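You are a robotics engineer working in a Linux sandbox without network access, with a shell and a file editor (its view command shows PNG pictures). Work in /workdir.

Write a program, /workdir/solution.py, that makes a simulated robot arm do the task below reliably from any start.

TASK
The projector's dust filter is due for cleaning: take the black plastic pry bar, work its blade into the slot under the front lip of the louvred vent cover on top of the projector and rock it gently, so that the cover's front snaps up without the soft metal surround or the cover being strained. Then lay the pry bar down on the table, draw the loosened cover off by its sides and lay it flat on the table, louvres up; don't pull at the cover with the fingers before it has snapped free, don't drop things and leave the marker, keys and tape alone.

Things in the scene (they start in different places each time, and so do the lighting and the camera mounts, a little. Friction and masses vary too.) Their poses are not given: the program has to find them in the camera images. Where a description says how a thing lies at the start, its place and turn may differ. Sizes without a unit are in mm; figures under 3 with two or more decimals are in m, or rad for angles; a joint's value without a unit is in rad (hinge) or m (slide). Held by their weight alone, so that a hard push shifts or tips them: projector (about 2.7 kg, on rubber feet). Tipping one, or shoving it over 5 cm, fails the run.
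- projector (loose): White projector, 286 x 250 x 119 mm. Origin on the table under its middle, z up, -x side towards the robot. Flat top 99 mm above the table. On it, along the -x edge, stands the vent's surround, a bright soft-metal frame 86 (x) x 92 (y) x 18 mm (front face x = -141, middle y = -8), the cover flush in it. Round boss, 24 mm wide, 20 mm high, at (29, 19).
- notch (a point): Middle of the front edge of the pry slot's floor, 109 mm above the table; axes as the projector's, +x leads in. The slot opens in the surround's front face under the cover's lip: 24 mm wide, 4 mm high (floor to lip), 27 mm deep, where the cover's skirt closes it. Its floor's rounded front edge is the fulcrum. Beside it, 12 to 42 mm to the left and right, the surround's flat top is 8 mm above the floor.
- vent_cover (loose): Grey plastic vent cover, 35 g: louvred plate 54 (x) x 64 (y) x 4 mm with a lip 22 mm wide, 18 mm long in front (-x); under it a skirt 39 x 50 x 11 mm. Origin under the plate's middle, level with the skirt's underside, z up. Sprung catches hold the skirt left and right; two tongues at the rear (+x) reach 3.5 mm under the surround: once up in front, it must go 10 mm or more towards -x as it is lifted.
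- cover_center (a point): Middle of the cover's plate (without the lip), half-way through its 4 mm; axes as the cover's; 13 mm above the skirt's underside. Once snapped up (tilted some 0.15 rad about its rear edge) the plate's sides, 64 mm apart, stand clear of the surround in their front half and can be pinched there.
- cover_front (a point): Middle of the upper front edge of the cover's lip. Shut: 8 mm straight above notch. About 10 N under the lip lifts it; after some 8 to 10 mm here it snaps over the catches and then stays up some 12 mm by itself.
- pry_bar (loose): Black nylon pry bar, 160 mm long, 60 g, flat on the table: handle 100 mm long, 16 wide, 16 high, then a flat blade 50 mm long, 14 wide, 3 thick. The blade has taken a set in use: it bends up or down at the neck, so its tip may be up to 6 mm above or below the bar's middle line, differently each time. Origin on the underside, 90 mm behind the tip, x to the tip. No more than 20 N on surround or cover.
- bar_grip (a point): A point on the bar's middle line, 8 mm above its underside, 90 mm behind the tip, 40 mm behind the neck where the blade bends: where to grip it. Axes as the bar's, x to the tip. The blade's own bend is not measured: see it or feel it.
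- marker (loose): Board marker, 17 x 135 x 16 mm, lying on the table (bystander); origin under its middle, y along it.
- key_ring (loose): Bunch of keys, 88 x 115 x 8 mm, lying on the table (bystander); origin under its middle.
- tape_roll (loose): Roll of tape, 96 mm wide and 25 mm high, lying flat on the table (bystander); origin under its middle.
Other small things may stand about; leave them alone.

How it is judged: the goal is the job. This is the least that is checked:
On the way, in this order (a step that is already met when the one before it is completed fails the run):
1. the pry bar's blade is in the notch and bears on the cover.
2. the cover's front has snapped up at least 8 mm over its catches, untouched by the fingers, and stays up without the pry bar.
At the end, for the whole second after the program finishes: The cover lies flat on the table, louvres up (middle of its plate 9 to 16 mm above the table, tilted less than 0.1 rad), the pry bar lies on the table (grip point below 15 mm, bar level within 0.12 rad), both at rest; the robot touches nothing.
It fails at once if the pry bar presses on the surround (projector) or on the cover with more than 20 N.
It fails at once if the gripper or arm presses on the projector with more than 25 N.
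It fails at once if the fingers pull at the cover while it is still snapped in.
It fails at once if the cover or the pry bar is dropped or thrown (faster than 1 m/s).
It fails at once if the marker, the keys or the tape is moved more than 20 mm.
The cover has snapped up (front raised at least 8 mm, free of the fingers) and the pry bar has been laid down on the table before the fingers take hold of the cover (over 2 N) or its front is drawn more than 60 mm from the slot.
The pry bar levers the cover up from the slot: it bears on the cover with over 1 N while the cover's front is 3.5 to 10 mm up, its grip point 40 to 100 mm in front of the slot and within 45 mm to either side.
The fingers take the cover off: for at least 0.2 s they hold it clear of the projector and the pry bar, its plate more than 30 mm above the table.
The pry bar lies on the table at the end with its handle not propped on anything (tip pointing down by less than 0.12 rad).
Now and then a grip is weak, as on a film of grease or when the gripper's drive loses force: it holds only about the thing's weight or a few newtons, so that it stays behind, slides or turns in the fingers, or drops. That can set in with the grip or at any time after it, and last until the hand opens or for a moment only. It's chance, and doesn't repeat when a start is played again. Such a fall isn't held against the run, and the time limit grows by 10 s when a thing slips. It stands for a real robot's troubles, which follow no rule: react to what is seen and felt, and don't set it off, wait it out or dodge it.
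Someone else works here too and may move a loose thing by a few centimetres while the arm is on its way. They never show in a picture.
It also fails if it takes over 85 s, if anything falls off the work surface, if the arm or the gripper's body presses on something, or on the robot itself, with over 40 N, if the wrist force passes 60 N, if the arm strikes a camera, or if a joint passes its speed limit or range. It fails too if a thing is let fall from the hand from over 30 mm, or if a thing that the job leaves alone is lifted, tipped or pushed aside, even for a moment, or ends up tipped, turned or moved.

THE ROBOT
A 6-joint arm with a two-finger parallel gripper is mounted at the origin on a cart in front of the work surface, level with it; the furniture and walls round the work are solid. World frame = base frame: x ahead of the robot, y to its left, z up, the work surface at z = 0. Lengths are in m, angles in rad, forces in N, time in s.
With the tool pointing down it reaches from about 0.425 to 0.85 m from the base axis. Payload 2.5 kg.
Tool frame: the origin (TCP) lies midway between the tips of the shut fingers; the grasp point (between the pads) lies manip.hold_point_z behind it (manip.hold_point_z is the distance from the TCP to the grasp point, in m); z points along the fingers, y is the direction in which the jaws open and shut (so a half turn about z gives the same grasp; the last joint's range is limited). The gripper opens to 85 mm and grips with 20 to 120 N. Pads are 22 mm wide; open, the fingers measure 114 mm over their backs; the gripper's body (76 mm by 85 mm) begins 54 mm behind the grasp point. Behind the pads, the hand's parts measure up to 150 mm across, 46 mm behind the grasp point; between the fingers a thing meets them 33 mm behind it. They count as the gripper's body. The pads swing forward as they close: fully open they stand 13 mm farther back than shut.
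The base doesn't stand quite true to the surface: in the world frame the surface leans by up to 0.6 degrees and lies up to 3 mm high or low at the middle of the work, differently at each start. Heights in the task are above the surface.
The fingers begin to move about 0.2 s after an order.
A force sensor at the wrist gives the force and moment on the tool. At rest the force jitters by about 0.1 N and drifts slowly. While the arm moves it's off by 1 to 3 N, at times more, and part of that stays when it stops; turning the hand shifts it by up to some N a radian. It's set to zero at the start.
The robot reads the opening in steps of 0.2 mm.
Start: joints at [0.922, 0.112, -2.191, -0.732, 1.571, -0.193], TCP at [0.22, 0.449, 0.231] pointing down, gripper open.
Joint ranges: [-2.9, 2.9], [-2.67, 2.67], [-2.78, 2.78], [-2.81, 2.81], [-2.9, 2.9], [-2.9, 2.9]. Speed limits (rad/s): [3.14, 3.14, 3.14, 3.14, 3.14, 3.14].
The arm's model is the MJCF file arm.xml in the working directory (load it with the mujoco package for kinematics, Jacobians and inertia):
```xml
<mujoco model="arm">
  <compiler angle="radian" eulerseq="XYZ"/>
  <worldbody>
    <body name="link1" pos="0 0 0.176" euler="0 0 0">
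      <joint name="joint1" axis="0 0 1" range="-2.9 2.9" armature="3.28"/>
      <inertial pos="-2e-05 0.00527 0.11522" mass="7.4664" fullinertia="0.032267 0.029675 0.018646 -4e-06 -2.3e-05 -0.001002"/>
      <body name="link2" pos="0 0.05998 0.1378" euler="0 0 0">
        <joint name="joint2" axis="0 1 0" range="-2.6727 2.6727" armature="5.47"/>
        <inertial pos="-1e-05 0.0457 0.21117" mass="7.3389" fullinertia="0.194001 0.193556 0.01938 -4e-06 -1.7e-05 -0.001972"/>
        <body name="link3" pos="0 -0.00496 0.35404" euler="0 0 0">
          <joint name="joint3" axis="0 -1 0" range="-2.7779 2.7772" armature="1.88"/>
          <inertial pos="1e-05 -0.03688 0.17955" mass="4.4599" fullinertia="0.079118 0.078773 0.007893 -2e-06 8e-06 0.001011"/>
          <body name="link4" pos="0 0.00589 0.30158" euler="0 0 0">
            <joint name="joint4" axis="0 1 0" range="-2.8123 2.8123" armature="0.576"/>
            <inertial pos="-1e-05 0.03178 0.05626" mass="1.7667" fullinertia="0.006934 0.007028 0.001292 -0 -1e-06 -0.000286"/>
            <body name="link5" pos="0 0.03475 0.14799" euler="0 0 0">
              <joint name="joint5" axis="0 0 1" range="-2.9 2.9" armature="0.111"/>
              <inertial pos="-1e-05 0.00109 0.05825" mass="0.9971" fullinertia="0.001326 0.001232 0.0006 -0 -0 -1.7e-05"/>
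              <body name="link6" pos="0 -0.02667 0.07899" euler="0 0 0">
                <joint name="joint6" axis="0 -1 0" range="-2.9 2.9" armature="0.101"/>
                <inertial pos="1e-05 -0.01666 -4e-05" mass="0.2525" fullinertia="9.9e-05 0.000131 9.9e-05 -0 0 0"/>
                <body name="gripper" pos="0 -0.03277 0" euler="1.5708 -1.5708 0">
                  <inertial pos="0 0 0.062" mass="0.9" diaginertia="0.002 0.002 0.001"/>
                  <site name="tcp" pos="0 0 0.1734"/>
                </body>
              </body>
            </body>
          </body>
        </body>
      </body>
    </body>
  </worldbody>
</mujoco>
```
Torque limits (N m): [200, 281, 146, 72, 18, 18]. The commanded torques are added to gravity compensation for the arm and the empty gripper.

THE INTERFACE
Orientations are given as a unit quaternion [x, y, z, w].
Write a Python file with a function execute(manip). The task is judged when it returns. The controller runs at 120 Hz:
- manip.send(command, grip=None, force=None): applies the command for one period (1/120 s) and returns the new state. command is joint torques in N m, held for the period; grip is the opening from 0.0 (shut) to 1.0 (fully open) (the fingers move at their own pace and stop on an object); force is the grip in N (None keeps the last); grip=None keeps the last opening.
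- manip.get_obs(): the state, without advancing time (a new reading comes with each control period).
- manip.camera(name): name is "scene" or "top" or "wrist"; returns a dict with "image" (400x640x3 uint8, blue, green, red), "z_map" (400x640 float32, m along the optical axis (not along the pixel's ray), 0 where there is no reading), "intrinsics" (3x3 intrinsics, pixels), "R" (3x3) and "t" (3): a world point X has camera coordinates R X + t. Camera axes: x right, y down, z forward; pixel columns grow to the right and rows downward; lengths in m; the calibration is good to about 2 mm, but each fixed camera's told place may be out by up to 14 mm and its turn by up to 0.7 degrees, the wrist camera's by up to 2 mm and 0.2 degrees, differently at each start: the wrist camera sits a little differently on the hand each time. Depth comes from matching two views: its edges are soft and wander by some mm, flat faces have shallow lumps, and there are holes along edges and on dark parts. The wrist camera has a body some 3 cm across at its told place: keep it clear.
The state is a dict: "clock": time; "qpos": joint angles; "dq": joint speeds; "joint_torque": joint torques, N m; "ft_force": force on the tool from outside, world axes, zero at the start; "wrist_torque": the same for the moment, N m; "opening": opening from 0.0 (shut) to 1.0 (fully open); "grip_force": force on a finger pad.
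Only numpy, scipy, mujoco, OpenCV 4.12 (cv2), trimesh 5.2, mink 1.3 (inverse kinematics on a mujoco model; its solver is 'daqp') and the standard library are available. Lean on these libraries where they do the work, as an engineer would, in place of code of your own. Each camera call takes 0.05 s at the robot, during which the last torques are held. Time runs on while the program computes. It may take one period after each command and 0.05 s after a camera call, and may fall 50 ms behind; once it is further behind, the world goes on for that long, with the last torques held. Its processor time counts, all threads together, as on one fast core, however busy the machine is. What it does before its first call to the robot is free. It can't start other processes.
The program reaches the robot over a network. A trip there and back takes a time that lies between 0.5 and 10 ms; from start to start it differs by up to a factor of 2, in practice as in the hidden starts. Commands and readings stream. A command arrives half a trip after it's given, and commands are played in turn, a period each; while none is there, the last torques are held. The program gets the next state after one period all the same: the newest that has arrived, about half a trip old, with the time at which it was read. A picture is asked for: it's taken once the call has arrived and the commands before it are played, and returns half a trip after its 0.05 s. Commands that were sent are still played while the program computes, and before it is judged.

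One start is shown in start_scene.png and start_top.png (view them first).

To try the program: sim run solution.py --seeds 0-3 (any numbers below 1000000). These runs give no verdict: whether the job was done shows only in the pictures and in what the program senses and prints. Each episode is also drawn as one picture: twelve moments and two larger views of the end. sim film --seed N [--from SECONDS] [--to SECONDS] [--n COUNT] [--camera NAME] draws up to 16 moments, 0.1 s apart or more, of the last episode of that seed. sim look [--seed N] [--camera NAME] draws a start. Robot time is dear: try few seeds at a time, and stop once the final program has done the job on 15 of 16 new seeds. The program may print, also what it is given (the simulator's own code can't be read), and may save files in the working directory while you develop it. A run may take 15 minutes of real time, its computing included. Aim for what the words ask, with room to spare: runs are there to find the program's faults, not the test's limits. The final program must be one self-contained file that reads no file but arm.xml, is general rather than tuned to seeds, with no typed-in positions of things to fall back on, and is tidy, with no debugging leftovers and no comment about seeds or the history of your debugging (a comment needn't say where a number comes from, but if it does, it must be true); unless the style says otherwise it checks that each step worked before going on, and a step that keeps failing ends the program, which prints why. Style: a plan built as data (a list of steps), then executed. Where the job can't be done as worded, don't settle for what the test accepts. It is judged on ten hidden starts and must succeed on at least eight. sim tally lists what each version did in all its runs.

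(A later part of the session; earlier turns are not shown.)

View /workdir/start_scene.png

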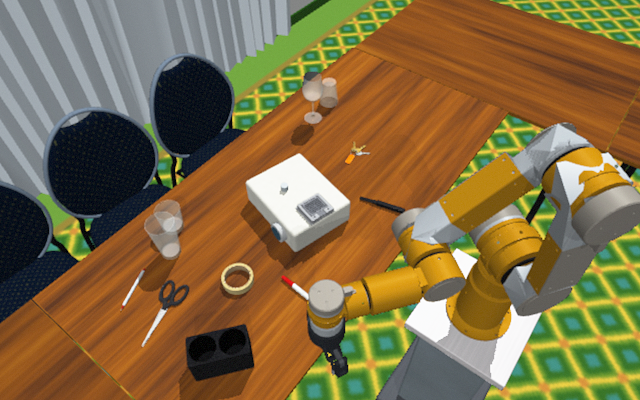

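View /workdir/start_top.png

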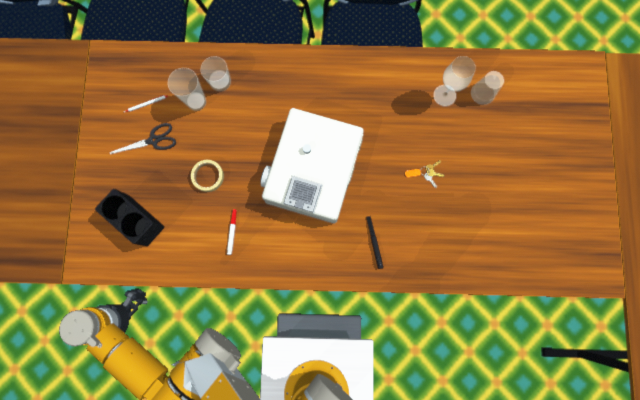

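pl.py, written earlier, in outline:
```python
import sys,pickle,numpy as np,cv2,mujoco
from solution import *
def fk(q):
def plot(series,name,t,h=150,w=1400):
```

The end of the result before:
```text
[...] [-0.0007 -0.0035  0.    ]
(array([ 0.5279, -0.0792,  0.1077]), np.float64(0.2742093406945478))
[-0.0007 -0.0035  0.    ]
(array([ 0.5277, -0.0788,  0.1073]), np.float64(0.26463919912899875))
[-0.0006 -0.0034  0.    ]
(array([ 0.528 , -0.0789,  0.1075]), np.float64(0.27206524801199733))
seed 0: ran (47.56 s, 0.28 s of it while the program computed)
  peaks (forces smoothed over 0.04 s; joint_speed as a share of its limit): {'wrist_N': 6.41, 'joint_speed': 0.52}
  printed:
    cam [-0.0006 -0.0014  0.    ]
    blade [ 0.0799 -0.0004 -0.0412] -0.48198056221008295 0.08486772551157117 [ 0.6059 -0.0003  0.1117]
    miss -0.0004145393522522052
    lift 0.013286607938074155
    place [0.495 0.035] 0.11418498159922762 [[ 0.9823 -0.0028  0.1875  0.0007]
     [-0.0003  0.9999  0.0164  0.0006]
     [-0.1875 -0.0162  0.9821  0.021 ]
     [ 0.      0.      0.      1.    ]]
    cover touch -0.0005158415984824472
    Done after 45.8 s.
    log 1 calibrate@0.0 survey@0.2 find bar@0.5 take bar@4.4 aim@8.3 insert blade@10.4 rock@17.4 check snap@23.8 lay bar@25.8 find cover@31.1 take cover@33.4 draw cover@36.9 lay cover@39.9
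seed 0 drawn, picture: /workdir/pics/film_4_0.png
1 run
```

```bash
cd /workdir; python pl.py 1 33.4 41.5 x; cp m2.png m3.png; python pl.py 1 12 24
```

View /workdir/m2.png

View /workdir/m3.png

View /workdir/m.png

View /workdir/pics/film_4_0.png

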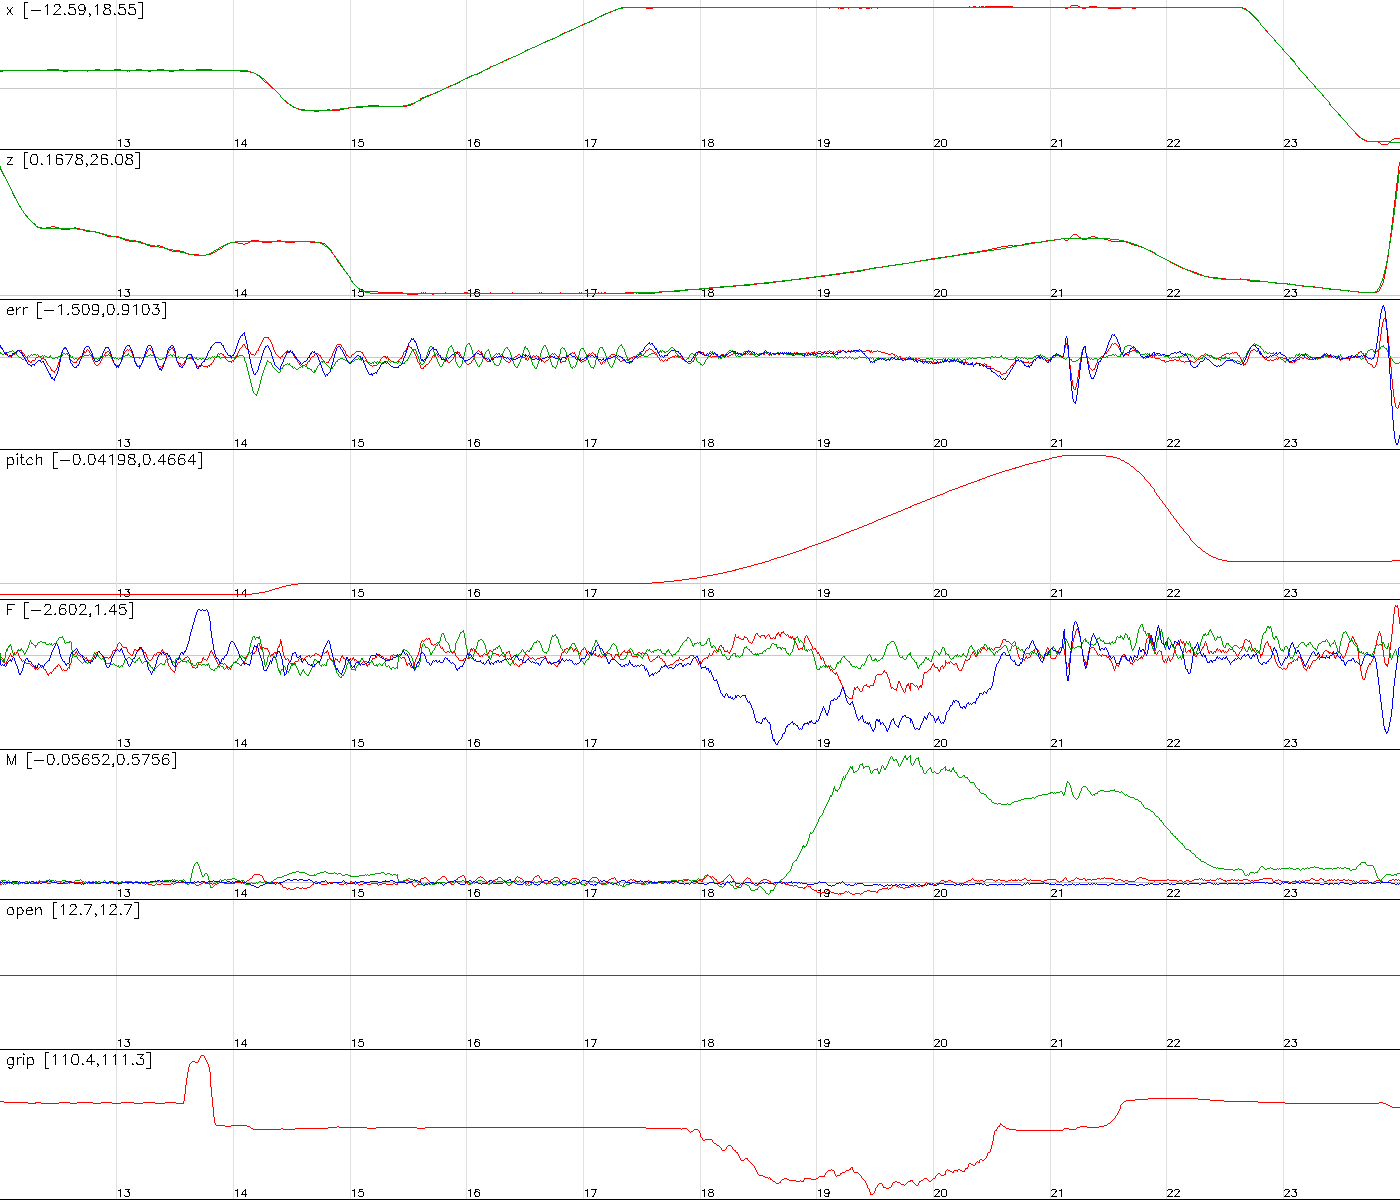

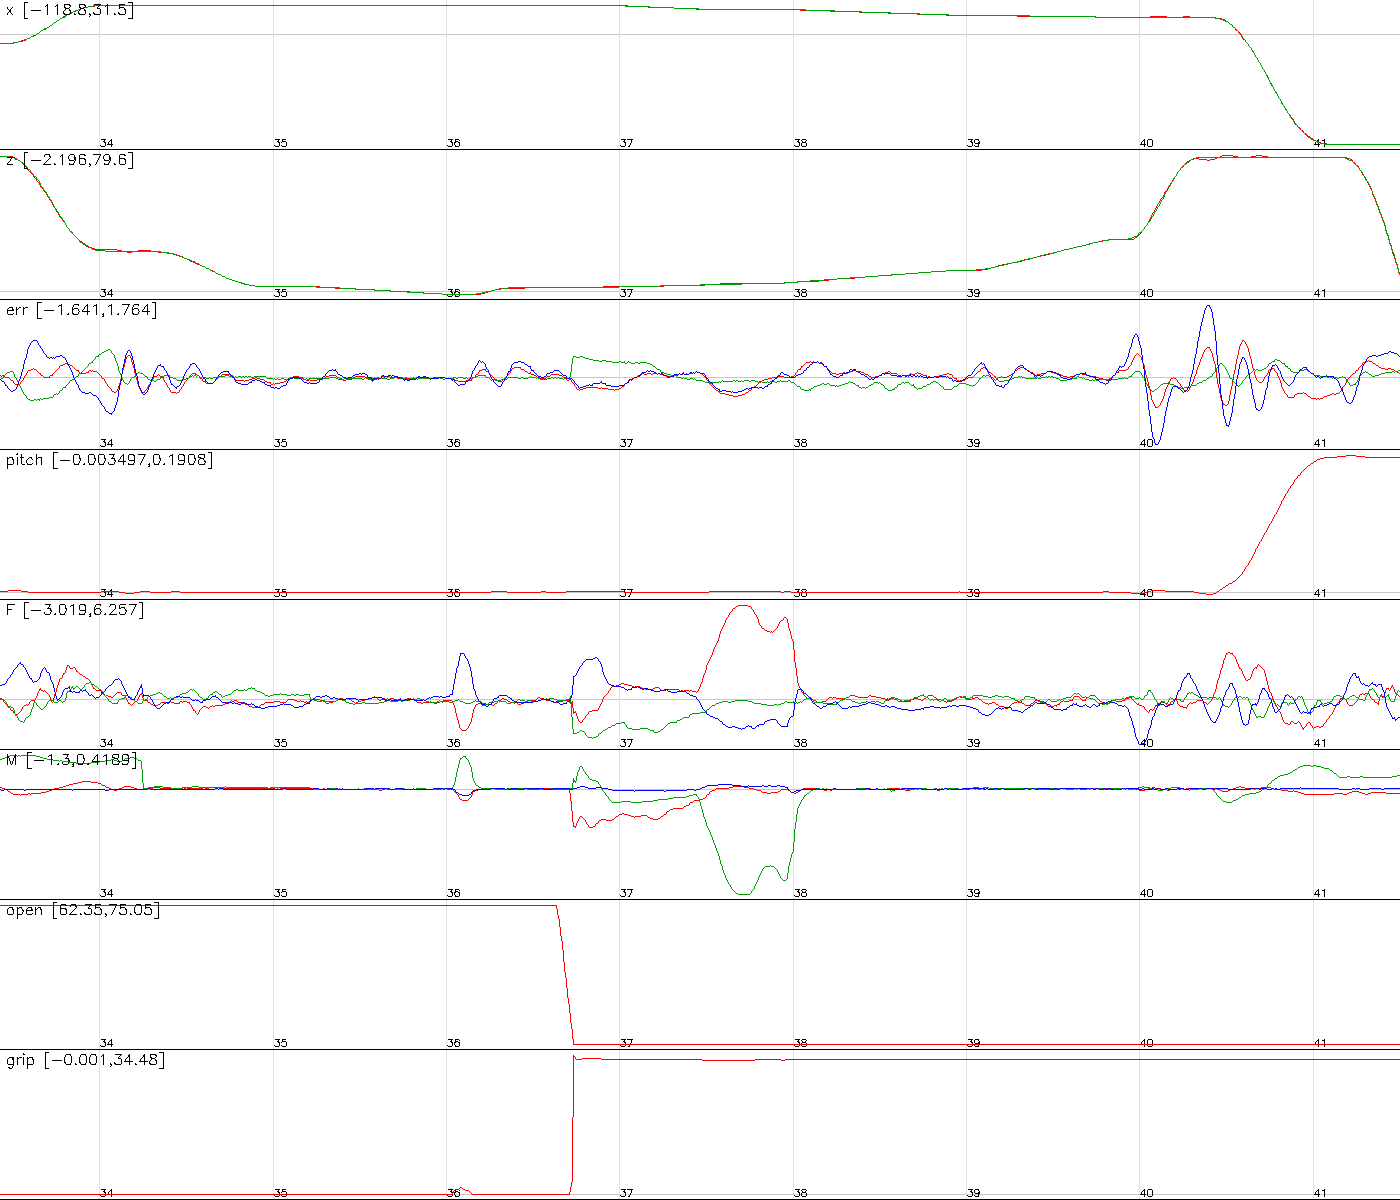

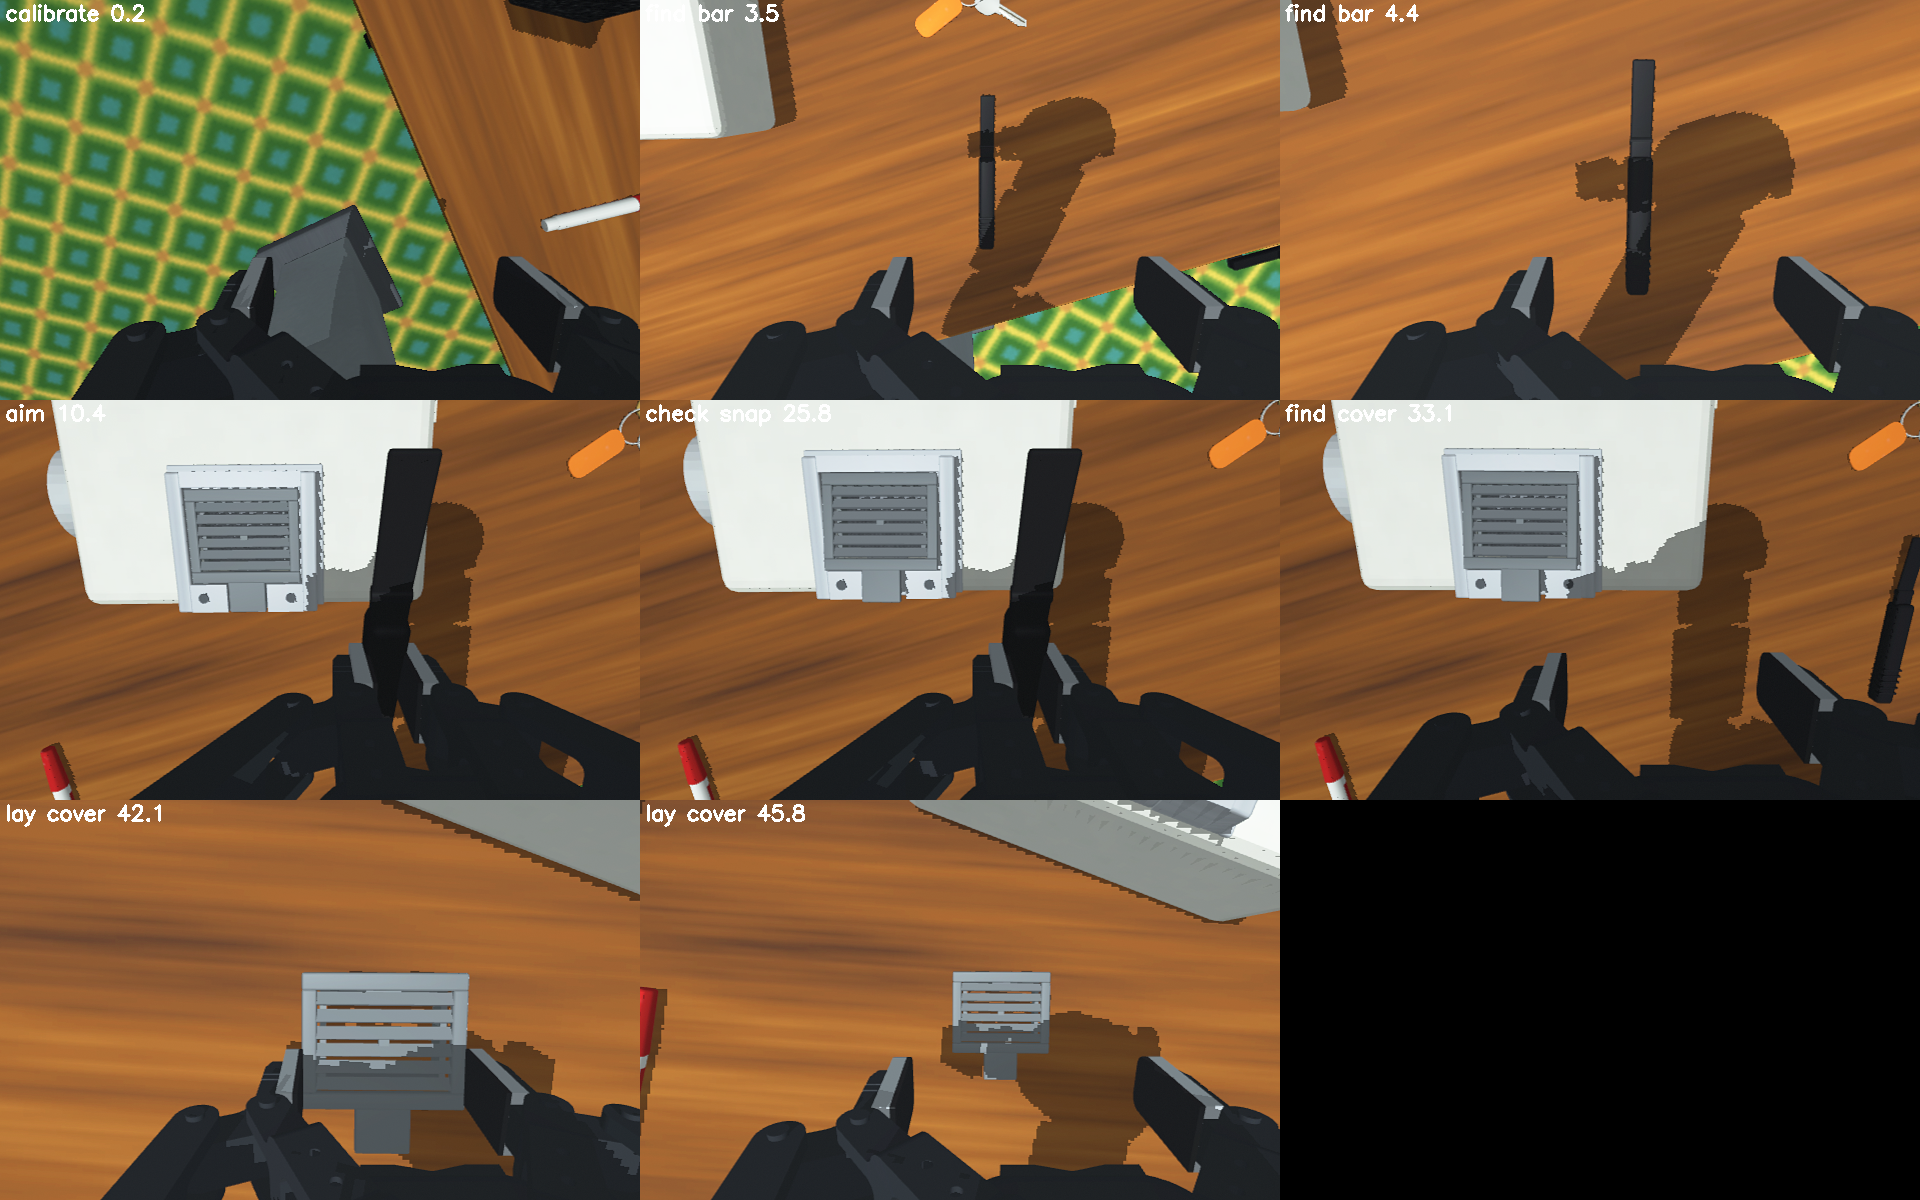

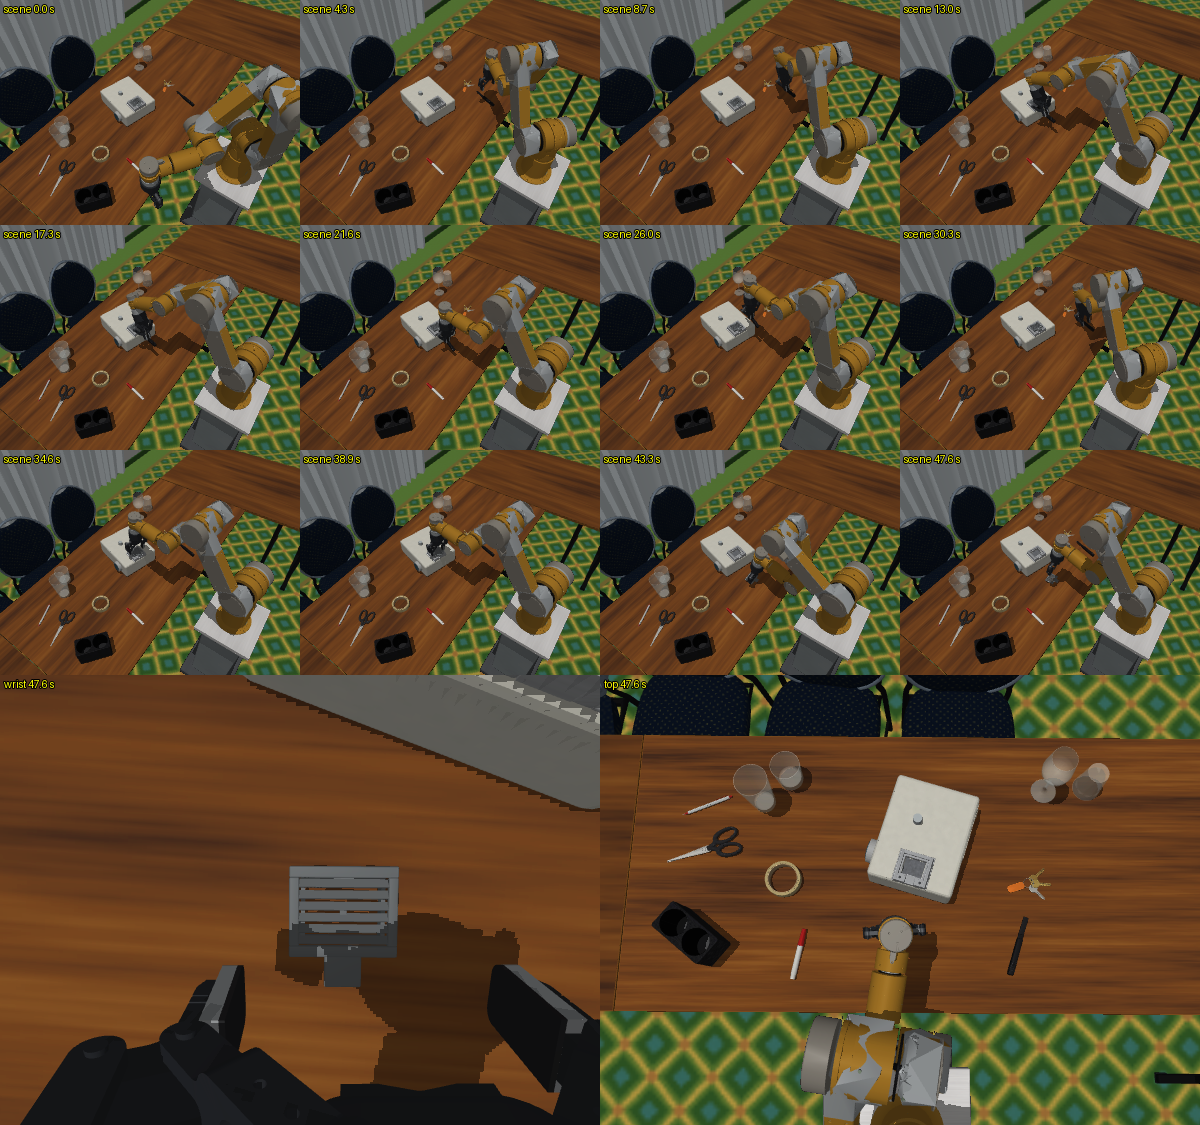

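```bash
cd /workdir; cat > t3.py <<'E'
from pl import *
for n in (0,1):
  L,P,J=load(n);A={k:np.array([l[k] for l in L]) for k in L[0]};t=A['clock']
  acc=np.diff(A['dq'],axis=0)*120;ok=np.abs(np.diff(t)-DT)<.002
  R=[];G=[]
  for i in range(len(acc)):
    d.qpos[:]=A['qpos'][i];d.qvel[:]=A['dq'][i];d.qacc[:]=acc[i];m.opt.gravity[:]=0;mujoco.mj_inverse(m,d);R.append(d.qfrc_inverse.copy())
  R=np.array(R)
  for j in range(6):
    v=A['dq'][1:,j];k=np.where(ok&(np.minimum(abs(v),abs(A['dq'][:-1,j]))>.02))[0];k=k[k>8]
    X=np.c_[np.array([A['tau'][k+1-l,j] for l in range(5)]).T,-np.sign(v[k]),-v[k]];c=np.linalg.lstsq(X,R[k,j],rcond=None)[0];print(n,j,c[:5],c[:5].sum().round(2),c[5:]/c[:5].sum())
k=(t>12.3)&(t<17.5)
plot([(f'{j}',np.c_[(A['qr']-A['qpos'])[k,j]*30,A['dq'][k,j],A['tau'][k,j]/DRY_FRICTION[j]/30]) for j in range(6)],'m2.png',t[k])
E
python t3.py
```

View /workdir/m2.png

```text
0 0 [ 1.7863 -0.4393 -0.2224 -0.0797 -0.0424] 1.0 [2.744  2.2025]
0 1 [ 1.8106 -0.6703 -0.4151 -0.0654  0.3518] 1.01 [5.4328 3.7344]
0 2 [ 1.5057 -0.3392 -0.1575 -0.0858  0.0248] 0.95 [2.0851 1.4031]
0 3 [ 0.91    0.0692  0.0562 -0.0063 -0.039 ] 0.99 [1.6892 0.9744]
0 4 [ 0.8295 -0.0771  0.0746 -0.0282 -0.18  ] 0.62 [ 0.4    -0.0085]
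0 5 [ 1.4754 -0.3228 -0.0544 -0.0381 -0.0632] 1.0 [0.3484 0.1743]
1 0 [ 2.1461 -0.801  -0.6783 -0.0894  0.4266] 1.0 [2.7657 2.3836]
1 1 [ 2.0782 -0.9169 -0.5222 -0.0401  0.4065] 1.01 [5.8255 3.0231]
1 2 [ 2.0658 -0.8937 -0.5624 -0.0489  0.4269] 0.99 [2.1844 1.3914]
1 3 [ 0.9948 -0.2231  0.0696  0.1374  0.0241] 1.0 [1.6288 1.0737]
1 4 [ 1.9241 -0.7007 -0.4895  0.0352  0.2491] 1.02 [0.3424 0.186 ]
1 5 [ 1.7938 -0.6333 -0.3326  0.0942  0.0821] 1.0 [0.3537 0.164 ]
```

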